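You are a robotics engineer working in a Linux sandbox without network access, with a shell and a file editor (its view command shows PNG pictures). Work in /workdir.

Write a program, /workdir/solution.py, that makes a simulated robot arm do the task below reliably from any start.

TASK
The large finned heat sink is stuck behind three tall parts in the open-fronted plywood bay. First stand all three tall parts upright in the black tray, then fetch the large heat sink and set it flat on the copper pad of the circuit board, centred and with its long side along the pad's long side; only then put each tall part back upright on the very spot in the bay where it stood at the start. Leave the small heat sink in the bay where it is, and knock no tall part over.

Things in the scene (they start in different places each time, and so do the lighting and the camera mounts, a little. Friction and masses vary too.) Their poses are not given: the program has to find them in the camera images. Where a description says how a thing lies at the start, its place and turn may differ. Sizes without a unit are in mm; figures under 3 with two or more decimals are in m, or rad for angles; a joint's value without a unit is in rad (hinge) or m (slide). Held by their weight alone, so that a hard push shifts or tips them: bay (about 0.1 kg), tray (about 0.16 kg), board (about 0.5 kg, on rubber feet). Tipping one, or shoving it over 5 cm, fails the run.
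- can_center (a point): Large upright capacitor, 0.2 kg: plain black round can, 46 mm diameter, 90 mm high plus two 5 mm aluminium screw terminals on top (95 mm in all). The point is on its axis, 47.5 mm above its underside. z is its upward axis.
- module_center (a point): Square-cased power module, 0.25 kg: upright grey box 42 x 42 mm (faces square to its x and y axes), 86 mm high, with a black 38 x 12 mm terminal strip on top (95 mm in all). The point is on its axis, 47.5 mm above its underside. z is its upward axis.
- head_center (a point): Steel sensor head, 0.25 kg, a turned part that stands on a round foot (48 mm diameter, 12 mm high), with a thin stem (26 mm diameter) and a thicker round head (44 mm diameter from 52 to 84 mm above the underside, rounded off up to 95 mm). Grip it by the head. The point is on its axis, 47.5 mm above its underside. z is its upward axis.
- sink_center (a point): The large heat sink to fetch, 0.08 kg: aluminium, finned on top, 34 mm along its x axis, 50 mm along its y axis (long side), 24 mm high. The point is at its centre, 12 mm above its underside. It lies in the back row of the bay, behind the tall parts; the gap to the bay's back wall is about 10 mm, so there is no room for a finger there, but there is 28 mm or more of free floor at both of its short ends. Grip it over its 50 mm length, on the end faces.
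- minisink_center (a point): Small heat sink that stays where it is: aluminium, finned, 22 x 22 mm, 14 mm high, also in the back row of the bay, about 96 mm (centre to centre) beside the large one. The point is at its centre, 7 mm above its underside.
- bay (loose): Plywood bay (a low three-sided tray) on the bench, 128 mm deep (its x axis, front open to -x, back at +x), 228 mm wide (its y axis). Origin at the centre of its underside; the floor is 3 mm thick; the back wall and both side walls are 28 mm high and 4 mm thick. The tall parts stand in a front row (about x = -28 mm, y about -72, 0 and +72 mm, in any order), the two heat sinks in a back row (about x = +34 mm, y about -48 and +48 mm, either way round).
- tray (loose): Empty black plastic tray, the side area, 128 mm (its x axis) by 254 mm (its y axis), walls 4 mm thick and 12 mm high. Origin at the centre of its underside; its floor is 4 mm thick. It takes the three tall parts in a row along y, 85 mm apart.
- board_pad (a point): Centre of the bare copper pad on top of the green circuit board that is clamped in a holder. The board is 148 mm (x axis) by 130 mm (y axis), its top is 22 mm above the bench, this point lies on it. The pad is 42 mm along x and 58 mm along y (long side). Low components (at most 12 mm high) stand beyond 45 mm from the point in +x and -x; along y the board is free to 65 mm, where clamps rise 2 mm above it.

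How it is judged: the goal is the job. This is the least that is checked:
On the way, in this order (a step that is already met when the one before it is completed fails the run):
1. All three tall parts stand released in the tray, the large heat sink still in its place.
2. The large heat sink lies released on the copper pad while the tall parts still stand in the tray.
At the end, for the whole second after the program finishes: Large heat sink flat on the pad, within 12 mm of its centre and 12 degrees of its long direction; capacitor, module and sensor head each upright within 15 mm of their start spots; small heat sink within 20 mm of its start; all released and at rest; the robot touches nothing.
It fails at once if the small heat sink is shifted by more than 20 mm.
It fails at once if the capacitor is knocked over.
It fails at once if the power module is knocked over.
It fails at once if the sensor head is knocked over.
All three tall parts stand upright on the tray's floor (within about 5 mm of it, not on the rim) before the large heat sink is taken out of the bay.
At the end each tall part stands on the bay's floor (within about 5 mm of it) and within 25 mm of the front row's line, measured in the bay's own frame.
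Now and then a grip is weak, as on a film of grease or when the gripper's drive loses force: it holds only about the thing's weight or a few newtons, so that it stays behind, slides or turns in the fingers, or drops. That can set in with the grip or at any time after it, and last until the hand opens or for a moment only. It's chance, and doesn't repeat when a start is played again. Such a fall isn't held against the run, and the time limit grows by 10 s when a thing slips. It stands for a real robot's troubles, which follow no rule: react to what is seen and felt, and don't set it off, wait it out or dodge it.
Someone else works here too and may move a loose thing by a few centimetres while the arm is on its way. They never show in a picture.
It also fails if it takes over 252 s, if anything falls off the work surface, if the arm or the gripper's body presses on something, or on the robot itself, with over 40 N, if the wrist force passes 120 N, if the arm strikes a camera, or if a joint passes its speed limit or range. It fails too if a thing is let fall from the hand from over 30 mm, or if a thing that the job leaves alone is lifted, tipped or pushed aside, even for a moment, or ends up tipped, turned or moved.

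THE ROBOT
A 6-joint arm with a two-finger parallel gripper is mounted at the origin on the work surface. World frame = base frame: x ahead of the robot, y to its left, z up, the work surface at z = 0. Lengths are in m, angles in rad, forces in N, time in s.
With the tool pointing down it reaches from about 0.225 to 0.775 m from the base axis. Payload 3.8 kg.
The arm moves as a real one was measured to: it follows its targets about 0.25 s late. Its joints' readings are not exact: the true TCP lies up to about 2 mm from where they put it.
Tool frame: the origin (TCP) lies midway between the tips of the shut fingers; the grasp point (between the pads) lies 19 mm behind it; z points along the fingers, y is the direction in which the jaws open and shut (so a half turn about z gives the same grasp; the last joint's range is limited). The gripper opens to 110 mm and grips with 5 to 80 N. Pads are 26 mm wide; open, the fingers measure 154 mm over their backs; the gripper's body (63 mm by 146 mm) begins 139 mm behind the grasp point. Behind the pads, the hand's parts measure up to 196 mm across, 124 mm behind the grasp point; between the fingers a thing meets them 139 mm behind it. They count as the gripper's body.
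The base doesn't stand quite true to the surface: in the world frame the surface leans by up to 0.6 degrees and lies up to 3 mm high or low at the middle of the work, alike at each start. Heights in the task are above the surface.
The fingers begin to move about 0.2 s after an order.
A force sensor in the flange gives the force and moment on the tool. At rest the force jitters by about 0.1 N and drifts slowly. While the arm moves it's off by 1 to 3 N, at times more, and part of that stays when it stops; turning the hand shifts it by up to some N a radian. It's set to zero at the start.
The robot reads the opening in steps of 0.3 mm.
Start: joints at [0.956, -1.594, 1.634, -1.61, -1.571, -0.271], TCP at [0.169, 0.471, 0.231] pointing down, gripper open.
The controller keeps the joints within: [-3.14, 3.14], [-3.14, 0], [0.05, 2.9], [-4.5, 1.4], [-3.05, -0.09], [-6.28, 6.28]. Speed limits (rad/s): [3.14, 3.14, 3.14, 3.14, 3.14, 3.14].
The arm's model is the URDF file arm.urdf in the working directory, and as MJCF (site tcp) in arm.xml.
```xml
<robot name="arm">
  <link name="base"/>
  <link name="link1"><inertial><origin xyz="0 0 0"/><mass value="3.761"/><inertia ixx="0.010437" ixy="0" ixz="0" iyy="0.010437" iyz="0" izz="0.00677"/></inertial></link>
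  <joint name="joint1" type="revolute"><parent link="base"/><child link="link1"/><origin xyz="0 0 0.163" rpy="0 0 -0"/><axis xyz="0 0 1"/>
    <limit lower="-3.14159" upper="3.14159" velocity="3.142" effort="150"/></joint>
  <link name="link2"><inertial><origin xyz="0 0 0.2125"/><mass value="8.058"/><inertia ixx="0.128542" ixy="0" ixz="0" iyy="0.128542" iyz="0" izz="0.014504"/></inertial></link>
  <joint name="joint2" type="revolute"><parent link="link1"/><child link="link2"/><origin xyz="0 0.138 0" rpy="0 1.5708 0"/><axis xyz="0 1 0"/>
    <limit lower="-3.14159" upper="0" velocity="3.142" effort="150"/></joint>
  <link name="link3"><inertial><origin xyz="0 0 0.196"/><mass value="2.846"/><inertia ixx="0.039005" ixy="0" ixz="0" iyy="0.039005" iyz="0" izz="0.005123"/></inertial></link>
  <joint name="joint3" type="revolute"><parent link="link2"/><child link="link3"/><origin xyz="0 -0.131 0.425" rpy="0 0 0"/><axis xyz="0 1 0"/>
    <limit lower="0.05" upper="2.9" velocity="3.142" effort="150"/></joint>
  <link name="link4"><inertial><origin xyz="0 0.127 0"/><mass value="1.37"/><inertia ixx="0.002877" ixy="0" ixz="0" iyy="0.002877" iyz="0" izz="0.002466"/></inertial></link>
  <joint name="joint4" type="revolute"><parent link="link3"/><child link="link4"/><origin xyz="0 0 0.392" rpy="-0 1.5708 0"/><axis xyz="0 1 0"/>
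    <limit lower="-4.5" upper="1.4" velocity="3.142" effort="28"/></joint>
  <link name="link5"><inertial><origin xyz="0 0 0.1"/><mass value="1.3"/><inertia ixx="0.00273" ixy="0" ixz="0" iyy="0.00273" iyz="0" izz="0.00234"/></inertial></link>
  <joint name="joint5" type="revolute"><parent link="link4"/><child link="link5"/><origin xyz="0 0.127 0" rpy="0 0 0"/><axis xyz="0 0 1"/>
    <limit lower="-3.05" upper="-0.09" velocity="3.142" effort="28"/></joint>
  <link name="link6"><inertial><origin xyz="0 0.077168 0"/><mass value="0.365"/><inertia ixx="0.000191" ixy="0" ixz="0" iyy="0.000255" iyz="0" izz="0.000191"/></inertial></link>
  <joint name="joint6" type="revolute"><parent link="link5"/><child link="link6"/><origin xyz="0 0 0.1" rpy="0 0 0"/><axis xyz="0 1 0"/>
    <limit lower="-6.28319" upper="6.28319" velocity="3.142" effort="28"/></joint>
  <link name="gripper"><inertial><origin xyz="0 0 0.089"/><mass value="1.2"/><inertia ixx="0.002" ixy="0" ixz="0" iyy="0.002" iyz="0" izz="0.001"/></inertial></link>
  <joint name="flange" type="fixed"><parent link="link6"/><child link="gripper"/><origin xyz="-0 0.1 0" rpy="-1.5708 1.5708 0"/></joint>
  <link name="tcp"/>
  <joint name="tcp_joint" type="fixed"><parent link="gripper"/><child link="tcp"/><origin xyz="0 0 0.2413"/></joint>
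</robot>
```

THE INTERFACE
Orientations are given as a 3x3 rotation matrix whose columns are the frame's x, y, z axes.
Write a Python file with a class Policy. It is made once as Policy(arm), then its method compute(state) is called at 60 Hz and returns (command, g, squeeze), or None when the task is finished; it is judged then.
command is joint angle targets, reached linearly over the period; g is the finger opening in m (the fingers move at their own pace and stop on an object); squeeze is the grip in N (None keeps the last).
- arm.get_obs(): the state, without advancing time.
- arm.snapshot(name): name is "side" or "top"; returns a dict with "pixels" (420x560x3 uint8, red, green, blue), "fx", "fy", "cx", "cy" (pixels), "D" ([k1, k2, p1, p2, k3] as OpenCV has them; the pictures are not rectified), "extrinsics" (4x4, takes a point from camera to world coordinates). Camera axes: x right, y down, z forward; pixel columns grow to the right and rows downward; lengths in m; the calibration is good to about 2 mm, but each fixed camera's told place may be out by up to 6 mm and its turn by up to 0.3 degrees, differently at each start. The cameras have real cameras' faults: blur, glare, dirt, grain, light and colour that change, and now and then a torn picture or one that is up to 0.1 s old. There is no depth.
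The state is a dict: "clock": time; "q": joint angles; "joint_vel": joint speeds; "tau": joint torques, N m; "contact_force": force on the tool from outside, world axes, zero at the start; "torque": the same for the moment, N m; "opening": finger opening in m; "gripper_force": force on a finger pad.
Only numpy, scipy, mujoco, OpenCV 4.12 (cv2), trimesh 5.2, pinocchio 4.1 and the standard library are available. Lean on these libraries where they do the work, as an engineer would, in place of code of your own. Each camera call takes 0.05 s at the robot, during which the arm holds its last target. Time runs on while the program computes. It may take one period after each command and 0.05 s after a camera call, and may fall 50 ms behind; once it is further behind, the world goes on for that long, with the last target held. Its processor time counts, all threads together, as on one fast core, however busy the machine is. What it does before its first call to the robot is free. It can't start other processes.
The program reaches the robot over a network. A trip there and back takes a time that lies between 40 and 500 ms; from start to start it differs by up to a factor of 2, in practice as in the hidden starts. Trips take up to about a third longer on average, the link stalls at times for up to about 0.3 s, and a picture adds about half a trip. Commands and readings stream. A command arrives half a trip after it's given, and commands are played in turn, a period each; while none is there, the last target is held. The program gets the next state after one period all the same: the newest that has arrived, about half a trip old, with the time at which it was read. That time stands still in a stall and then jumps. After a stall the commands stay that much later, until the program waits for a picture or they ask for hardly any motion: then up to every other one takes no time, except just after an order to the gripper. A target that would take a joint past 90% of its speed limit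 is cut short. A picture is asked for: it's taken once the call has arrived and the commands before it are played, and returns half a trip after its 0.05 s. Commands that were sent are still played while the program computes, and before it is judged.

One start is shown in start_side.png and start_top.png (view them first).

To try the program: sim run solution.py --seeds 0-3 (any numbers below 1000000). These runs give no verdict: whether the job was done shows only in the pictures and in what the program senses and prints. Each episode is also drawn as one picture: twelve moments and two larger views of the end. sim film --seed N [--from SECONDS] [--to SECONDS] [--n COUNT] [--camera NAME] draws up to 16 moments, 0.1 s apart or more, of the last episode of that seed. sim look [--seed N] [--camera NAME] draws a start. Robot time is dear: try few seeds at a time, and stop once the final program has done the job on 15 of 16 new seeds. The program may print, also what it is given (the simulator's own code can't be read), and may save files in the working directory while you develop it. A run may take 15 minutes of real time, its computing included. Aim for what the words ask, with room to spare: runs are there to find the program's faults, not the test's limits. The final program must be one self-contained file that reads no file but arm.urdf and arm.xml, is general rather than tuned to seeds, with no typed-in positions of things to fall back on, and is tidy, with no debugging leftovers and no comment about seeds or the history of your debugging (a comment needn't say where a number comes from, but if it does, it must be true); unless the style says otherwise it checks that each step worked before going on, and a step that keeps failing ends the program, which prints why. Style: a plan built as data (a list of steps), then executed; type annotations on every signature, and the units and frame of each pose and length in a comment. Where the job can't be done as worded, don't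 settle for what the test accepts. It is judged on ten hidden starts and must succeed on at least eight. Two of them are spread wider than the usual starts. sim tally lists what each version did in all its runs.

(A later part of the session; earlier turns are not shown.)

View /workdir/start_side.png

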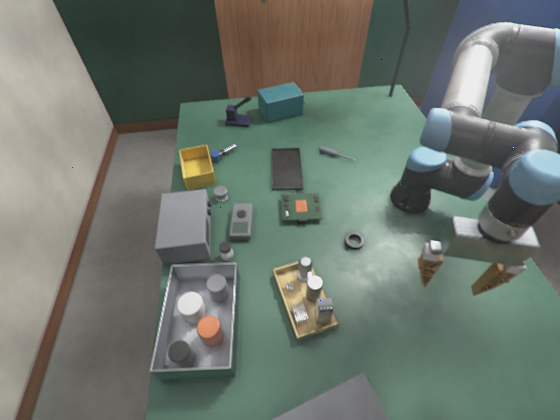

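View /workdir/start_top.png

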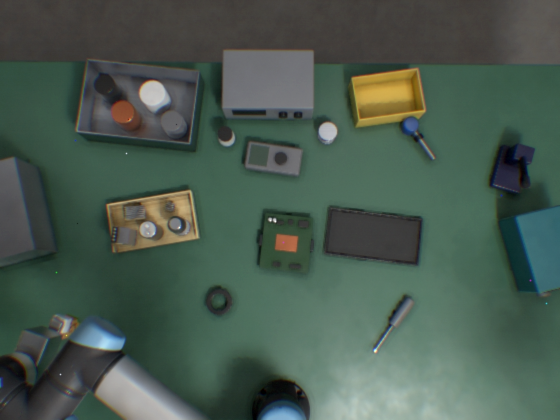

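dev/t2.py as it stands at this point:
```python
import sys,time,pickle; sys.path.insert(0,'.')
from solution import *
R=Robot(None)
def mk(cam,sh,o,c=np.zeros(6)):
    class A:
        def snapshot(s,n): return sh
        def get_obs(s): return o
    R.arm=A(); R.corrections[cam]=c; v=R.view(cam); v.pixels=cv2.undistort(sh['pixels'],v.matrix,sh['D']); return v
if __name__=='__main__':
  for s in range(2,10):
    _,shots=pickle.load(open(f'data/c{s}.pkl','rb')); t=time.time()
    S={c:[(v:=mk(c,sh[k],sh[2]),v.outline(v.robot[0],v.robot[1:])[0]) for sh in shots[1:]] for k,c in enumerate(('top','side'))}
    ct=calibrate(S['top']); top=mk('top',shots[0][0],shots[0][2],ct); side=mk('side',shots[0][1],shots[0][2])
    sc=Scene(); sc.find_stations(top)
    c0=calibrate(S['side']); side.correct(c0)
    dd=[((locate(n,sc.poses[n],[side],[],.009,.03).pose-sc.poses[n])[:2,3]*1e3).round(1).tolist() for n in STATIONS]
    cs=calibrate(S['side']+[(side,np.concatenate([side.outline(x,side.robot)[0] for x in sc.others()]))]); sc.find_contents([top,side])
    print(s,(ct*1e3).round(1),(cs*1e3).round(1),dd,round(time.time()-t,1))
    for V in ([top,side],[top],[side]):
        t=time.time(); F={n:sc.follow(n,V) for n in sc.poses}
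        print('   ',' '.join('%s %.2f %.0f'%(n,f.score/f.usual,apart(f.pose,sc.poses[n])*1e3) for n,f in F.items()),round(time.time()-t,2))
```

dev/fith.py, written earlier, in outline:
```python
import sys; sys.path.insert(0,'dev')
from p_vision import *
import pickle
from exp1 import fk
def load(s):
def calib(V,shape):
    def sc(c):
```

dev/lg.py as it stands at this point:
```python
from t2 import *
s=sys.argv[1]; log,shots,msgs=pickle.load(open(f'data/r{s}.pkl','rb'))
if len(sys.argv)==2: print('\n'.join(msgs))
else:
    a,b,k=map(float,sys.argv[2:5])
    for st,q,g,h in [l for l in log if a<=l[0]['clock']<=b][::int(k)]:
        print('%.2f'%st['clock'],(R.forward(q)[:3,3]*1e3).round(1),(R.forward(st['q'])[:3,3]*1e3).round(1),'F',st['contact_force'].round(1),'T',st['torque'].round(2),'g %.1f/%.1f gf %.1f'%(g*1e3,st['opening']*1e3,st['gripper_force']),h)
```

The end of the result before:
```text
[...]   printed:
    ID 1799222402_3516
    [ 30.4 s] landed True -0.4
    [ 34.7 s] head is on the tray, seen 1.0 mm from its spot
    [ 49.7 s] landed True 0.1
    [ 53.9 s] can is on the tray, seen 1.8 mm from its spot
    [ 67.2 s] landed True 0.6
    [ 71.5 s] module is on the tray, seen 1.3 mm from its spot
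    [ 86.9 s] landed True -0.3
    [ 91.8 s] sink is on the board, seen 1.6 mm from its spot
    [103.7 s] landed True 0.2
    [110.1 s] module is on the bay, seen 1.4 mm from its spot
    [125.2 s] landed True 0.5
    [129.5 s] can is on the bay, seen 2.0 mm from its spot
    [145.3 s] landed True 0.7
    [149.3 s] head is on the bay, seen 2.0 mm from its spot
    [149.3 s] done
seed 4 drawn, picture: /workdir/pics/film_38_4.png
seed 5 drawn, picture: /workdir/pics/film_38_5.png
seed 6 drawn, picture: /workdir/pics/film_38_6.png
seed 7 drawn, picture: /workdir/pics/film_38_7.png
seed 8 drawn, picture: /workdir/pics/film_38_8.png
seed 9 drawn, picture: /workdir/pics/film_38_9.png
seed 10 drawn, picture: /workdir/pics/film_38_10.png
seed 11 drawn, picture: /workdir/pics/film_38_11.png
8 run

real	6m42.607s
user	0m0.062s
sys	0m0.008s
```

```bash
cd /workdir; cat > dev/st.py <<'E'
from t2 import *
import re
from fith import draw
A=[]
for s in sys.argv[1:]:
    log,shots,msgs=pickle.load(open(f'data/r{s}.pkl','rb'))
    print('== seed',s)
    for h,grp in itertools.groupby(log,key=lambda l:l[3]):
        g=list(grp)
        if h:
            gf=np.array([l[0]['gripper_force'] for l in g]); op=np.array([l[0]['opening'] for l in g])*1e3; t=np.array([l[0]['clock'] for l in g])
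            if gf.min()<19 or np.ptp(op)>.7: w=t[gf<19]; print('  weak',h,'held %.1f-%.1f'%(t[0],t[-1]),'gf',gf.min().round(1),w[[0,-1]] if len(w) else '','op',op[0].round(1),op.min().round(1),op.max().round(1))
    for m in msgs:
        if 'DRIFT' in m:
            if float(m.split()[-1])>3.5: print('  ',m)
        else:
            d=np.array(re.search(r'd \[(.*?)\]',m)[1].split(),float); r=float(re.search(r' r (\S+)',m)[1])
            if np.hypot(*d)>3.9 or r<1.45: print('  ',m)
    tops=[x for x in shots if x[0]=='top']
    row=[]
    for k,(x,n) in enumerate([(tops[0],'bay'),(tops[-1],'bay'),(tops[-1],'board'),(next(x for x in tops[::-1] if x[2]['clock']<[l for l in log if l[3]=='sink'][0][0]['clock']),'tray')]):
        P=x[3] or next(y[3] for y in tops if y[3]); v=mk('top',x[1],x[2],tops[-1][4]['top'])
        if k<2: P=next(y[3] for y in tops if y[3]); names=TALL
        elif k==2: names=()
        else: names=TALL; P=next(y[3] for y in shots if y[2]['clock']>x[2]['clock']+1)
        pcs=np.concatenate([np.zeros((0,2,3))]+[v.outline((SHAPES[m],P[m]),[])[0] for m in names])
        im=draw(v,pcs,P[n][:3,3]+[0,0,.03],110,3)[55:275]; im=im[:,90:240] if k==2 else im
        row.append(im)
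    row=np.hstack(row); cv2.putText(row,s,(5,20),0,.7,(255,255,255),2); A.append(row)
if len(A)%2: A.append(A[0]*0)
cv2.imwrite('dev/a.png',np.vstack([np.hstack(A[i:i+2]) for i in range(0,len(A),2)]))
E
python dev/st.py 2 3 4 5 6 7 8 9 10 11
```

View /workdir/dev/a.png

```text
== seed 2
   15.1 tray ['top', 'side'] sc 0.70 us 0.26 r 2.68 edges 0.70 d [16.5 -9.5] cpu 0.33
Traceback (most recent call last):
  File "/workdir/dev/st.py", line 17, in <module>
    d=np.array(re.search(r'd \[(.*?)\]',m)[1].split(),float); r=float(re.search(r' r (\S+)',m)[1])
ValueError: could not convert string to float: "'top',"
```

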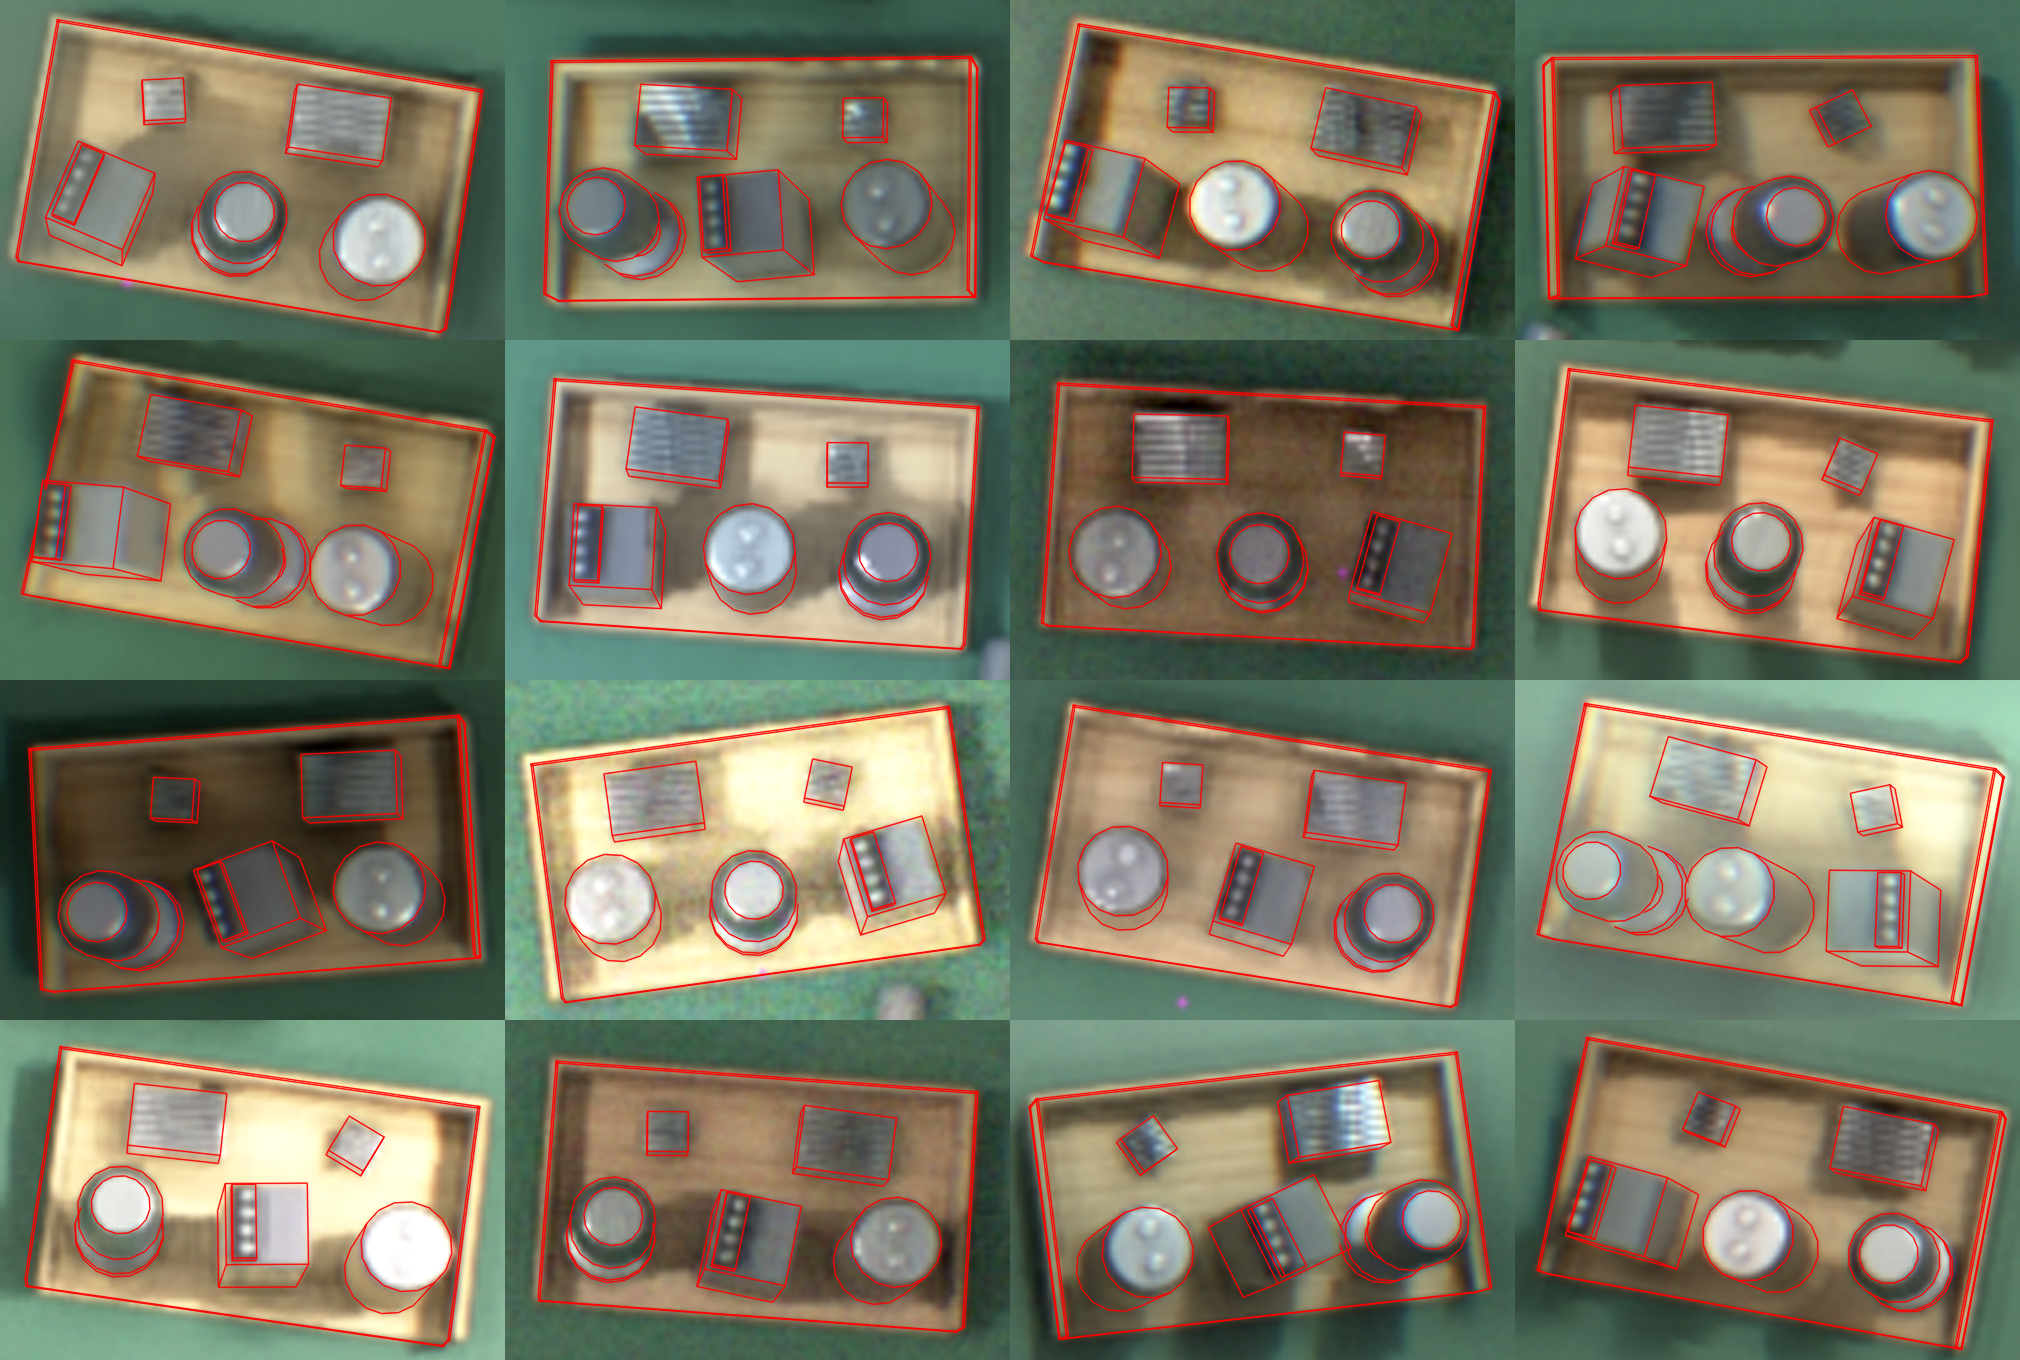

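```bash
cd /workdir; sed -i "s/r'd \\\\\[/r' d \\\\[/" dev/st.py; python dev/st.py 2 3 4 5 6 7 8 9 10 11; python dev/lg.py 10 74 82 12
```

View /workdir/dev/a.png

```text
== seed 2
   15.1 tray ['top', 'side'] sc 0.70 us 0.26 r 2.68 edges 0.70 d [16.5 -9.5] cpu 0.33
   111.6 sink ['top', 'side'] sc 0.67 us 0.32 r 2.11 edges 0.67 d [2.5 4. ] cpu 0.15
== seed 3
  weak sink held 82.6-84.2 gf 0.0 [82.825  84.2083] op 48.5 37.9 49.4
   12.8 tray ['top', 'side'] sc 0.66 us 0.14 r 4.82 edges 0.66 d [-12.5  21.5] cpu 0.28
   12.8 module ['top', 'side'] sc 0.52 us 0.37 r 1.44 edges 0.53 d [ 1.5 -0.5] cpu 0.03
   13.9 module ['top', 'side'] sc 0.52 us 0.37 r 1.42 edges 0.53 d [0. 0.] cpu 0.03
   32.0 module ['top', 'side'] sc 0.56 us 0.28 r 2.10 edges 0.59 d [1.5 5. ] cpu 0.16
== seed 4
   83.8 DRIFT board ['side', 'top'] 4.2
   127.5 module ['top', 'side'] sc 0.58 us 0.32 r 1.79 edges 0.58 d [-0.5 -7.5] cpu 0.18
   130.2 DRIFT module ['side'] 6.7
   151.5 module ['top', 'side'] sc 0.53 us 0.24 r 2.13 edges 0.52 d [2.5 3. ] cpu 0.04
== seed 5
   31.0 module ['top', 'side'] sc 0.42 us 0.20 r 2.26 edges 0.46 d [ 0. -4.] cpu 0.15
   49.7 module ['top', 'side'] sc 0.46 us 0.24 r 1.93 edges 0.46 d [2.  6.5] cpu 0.16
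   89.0 sink ['top', 'side'] sc 0.58 us 0.24 r 2.53 edges 0.60 d [1.5 5.5] cpu 0.11
== seed 6
== seed 7
   48.4 head ['top', 'side'] sc 0.65 us 0.32 r 2.07 edges 0.65 d [2.5 3. ] cpu 0.06
== seed 8
   13.7 tray ['top', 'side'] sc 0.71 us 0.16 r 4.51 edges 0.71 d [ 9.  13.5] cpu 0.33
   51.0 module ['top', 'side'] sc 0.58 us 0.25 r 2.23 edges 0.56 d [0.5 5.5] cpu 0.18
   141.9 module ['top', 'side'] sc 0.50 us 0.30 r 1.64 edges 0.50 d [ 1.  -4.5] cpu 0.19
== seed 9
   12.7 tray ['top', 'side'] sc 0.62 us 0.25 r 2.50 edges 0.62 d [-19. -10.] cpu 0.36
== seed 10
  weak sink held 74.3-81.2 gf 6.9 [79.7917 79.8583] op 48.2 47.8 49.4
== seed 11
   16.4 DRIFT head ['side'] 4.2
   107.8 sink ['top', 'side'] sc 0.49 us 0.21 r 2.31 edges 0.49 d [-1.   5.5] cpu 0.10
   109.0 sink ['top', 'side'] sc 0.54 us 0.23 r 2.34 edges 0.54 d [ 0.5 -5. ] cpu 0.10
   120.1 DRIFT bay ['top'] 4.2
74.00 [527.1 -91.4   9.7] [527.1 -91.4   9.7] F [2.7 2.1 0.3] T [-0.04  0.05 -0.01] g 38.0/58.1 gf 0.0 None
74.19 [527.1 -91.4   9.7] [527.1 -91.4   9.7] F [2.5 2.1 0.4] T [-0.05  0.07 -0.01] g 38.0/48.1 gf 22.0 None
74.39 [527.1 -91.4  10. ] [527.1 -91.5   9.7] F [2.2 2.1 0.5] T [-0.04  0.07 -0.01] g 38.0/48.1 gf 22.0 sink
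74.60 [527.1 -91.4  16.7] [527.1 -91.5   9.7] F [2.6 2.2 0.4] T [-0.06  0.06  0.01] g 38.0/48.1 gf 22.0 sink
74.80 [527.1 -91.4  33.9] [527.1 -91.4   9.8] F [ 2.6  2.1 -0.7] T [-0.04  0.05 -0.  ] g 38.0/48.1 gf 22.0 sink
74.95 [527.1 -91.4  53.9] [527.  -91.4  11.2] F [ 3.2  1.8 -1.3] T [-0.04  0.04 -0.02] g 38.0/48.1 gf 22.0 sink
75.20 [527.1 -91.4  72.6] [527.  -91.4  23.2] F [ 2.9  3.2 -1. ] T [-0.06  0.05 -0.  ] g 38.0/48.1 gf 22.0 sink
75.41 [527.1 -91.4  82. ] [527.2 -91.4  41.3] F [ 2.1  2.1 -0.3] T [-0.04  0.04 -0.  ] g 38.0/48.1 gf 22.0 sink
75.56 [527.1 -91.4  83. ] [527.3 -91.5  55.7] F [1.1 1.9 0.1] T [-0.06  0.06 -0.01] g 38.0/48.1 gf 22.0 sink
75.79 [527.1 -91.4  83. ] [527.3 -91.5  74. ] F [2.8 1.9 0.2] T [-0.06  0.05 -0.01] g 38.0/48.1 gf 22.0 sink
75.97 [527.1 -88.6  83. ] [527.1 -91.5  80.5] F [ 1.9  2.3 -0.9] T [-0.06  0.05  0.  ] g 38.0/48.1 gf 22.0 sink
76.21 [527.2 -66.8  83. ] [527.1 -91.4  82.5] F [ 2.4  2.1 -1. ] T [-0.05  0.04 -0.  ] g 38.0/48.1 gf 22.0 sink
76.40 [527.4 -22.6  83. ] [527.  -90.   82.8] F [ 2.4  1.5 -0.9] T [-0.14  0.05 -0.01] g 38.0/48.1 gf 22.0 sink
76.58 [527.7  27.3  83. ] [527.2 -79.3  82.9] F [ 2.4  1.9 -1.1] T [-0.22  0.05 -0.  ] g 38.0/48.1 gf 22.0 sink
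76.75 [528.   77.3  83. ] [527.6 -55.   82.9] F [2.8 0.7 0.3] T [-0.14  0.04 -0.01] g 38.0/48.1 gf 22.0 sink
77.00 [528.2 127.3  83. ] [528.3  -4.3  82.9] F [ 2.9  1.4 -2.3] T [-0.1   0.05 -0.02] g 38.0/48.1 gf 22.0 sink
77.20 [528.5 177.3  83. ] [528.8  43.1  83. ] F [ 2.9  1.6 -1. ] T [-0.05  0.05 -0.01] g 38.0/48.1 gf 22.0 sink
77.41 [528.7 227.3  83. ] [529.1  94.5  82.9] F [ 2.8  1.2 -0.1] T [-0.04  0.05 -0.  ] g 38.0/48.1 gf 22.0 sink
77.59 [529.  277.3  83. ] [529.4 140.2  83. ] F [ 2.4  1.1 -0.5] T [-0.05  0.05 -0.  ] g 38.0/48.1 gf 22.0 sink
77.80 [529.2 326.3  83. ] [529.7 192.1  83. ] F [ 1.3  1.2 -1.9] T [-0.02  0.04 -0.01] g 38.0/48.1 gf 22.0 sink
77.99 [529.4 361.7  83. ] [529.9 239.   83.1] F [ 2.6  3.3 -1.1] T [-0.04  0.05  0.01] g 38.0/48.1 gf 22.0 sink
78.21 [529.5 372.6  83. ] [530.1 290.5  83.1] F [ 2.1  0.6 -2.1] T [-0.03  0.05 -0.02] g 38.0/48.1 gf 22.0 sink
79.23 [529.5 373.   83. ] [529.4 372.9  82.9] F [ 3.1  1.6 -1.3] T [-0.04  0.05 -0.02] g 38.0/48.1 gf 22.0 sink
79.43 [529.5 373.   82.4] [529.4 372.9  82.9] F [ 3.   1.9 -1. ] T [-0.05  0.06 -0.03] g 38.0/48.1 gf 22.0 sink
79.66 [529.5 373.   78. ] [529.5 372.9  82.9] F [ 3.1  1.5 -1.2] T [-0.04  0.06 -0.02] g 38.0/48.1 gf 22.0 sink
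79.83 [529.5 373.   68.4] [529.5 373.   82.8] F [ 3.1  1.6 -1.1] T [-0.04  0.07 -0.03] g 38.0/49.1 gf 8.1 sink
80.02 [529.5 373.   56.5] [529.5 373.   81.5] F [ 2.6  2.2 -0.6] T [-0.04  0.05 -0.  ] g 38.0/47.8 gf 22.0 sink
80.22 [529.5 373.   44.6] [529.5 373.   76.3] F [2.4 2.5 0.3] T [-0.04  0.03 -0.  ] g 38.0/47.8 gf 22.0 sink
80.42 [529.5 373.   34.7] [529.5 373.   67. ] F [ 2.1  2.2 -0.2] T [-0.03  0.03 -0.  ] g 38.0/47.8 gf 22.0 sink
80.65 [529.5 373.   30. ] [529.5 373.   53.7] F [ 2.9  1.8 -0.4] T [-0.05  0.03 -0.  ] g 38.0/47.8 gf 22.0 sink
80.83 [529.5 373.   29.2] [529.5 373.   43.3] F [ 3.1  2.1 -0.2] T [-0.03  0.04 -0.02] g 38.0/47.8 gf 22.0 sink
81.01 [529.5 373.   29.2] [529.4 372.9  35.6] F [ 2.6  1.7 -1. ] T [-0.05  0.05  0.  ] g 38.0/47.8 gf 22.0 sink
81.24 [529.5 373.   34.1] [530.1 373.   32.4] F [-7.1 -4.8 29.3] T [-2.41  3.51 -0.03] g 46.0/47.8 gf 22.0 None
81.41 [529.5 373.   34.1] [530.2 373.   32.2] F [-9.9 -6.5 36. ] T [-2.96  4.48 -0.05] g 65.2/47.8 gf 22.0 None
81.62 [529.5 373.   34.1] [529.8 372.9  33.2] F [ 1.  -0.5  7. ] T [-0.91  0.83  0.03] g 70.0/47.8 gf 22.0 None
81.86 [529.5 373.   34.1] [529.6 372.9  33.8] F [2.6 2.2 0.2] T [-0.04  0.04 -0.01] g 70.0/54.6 gf 0.0 None
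```

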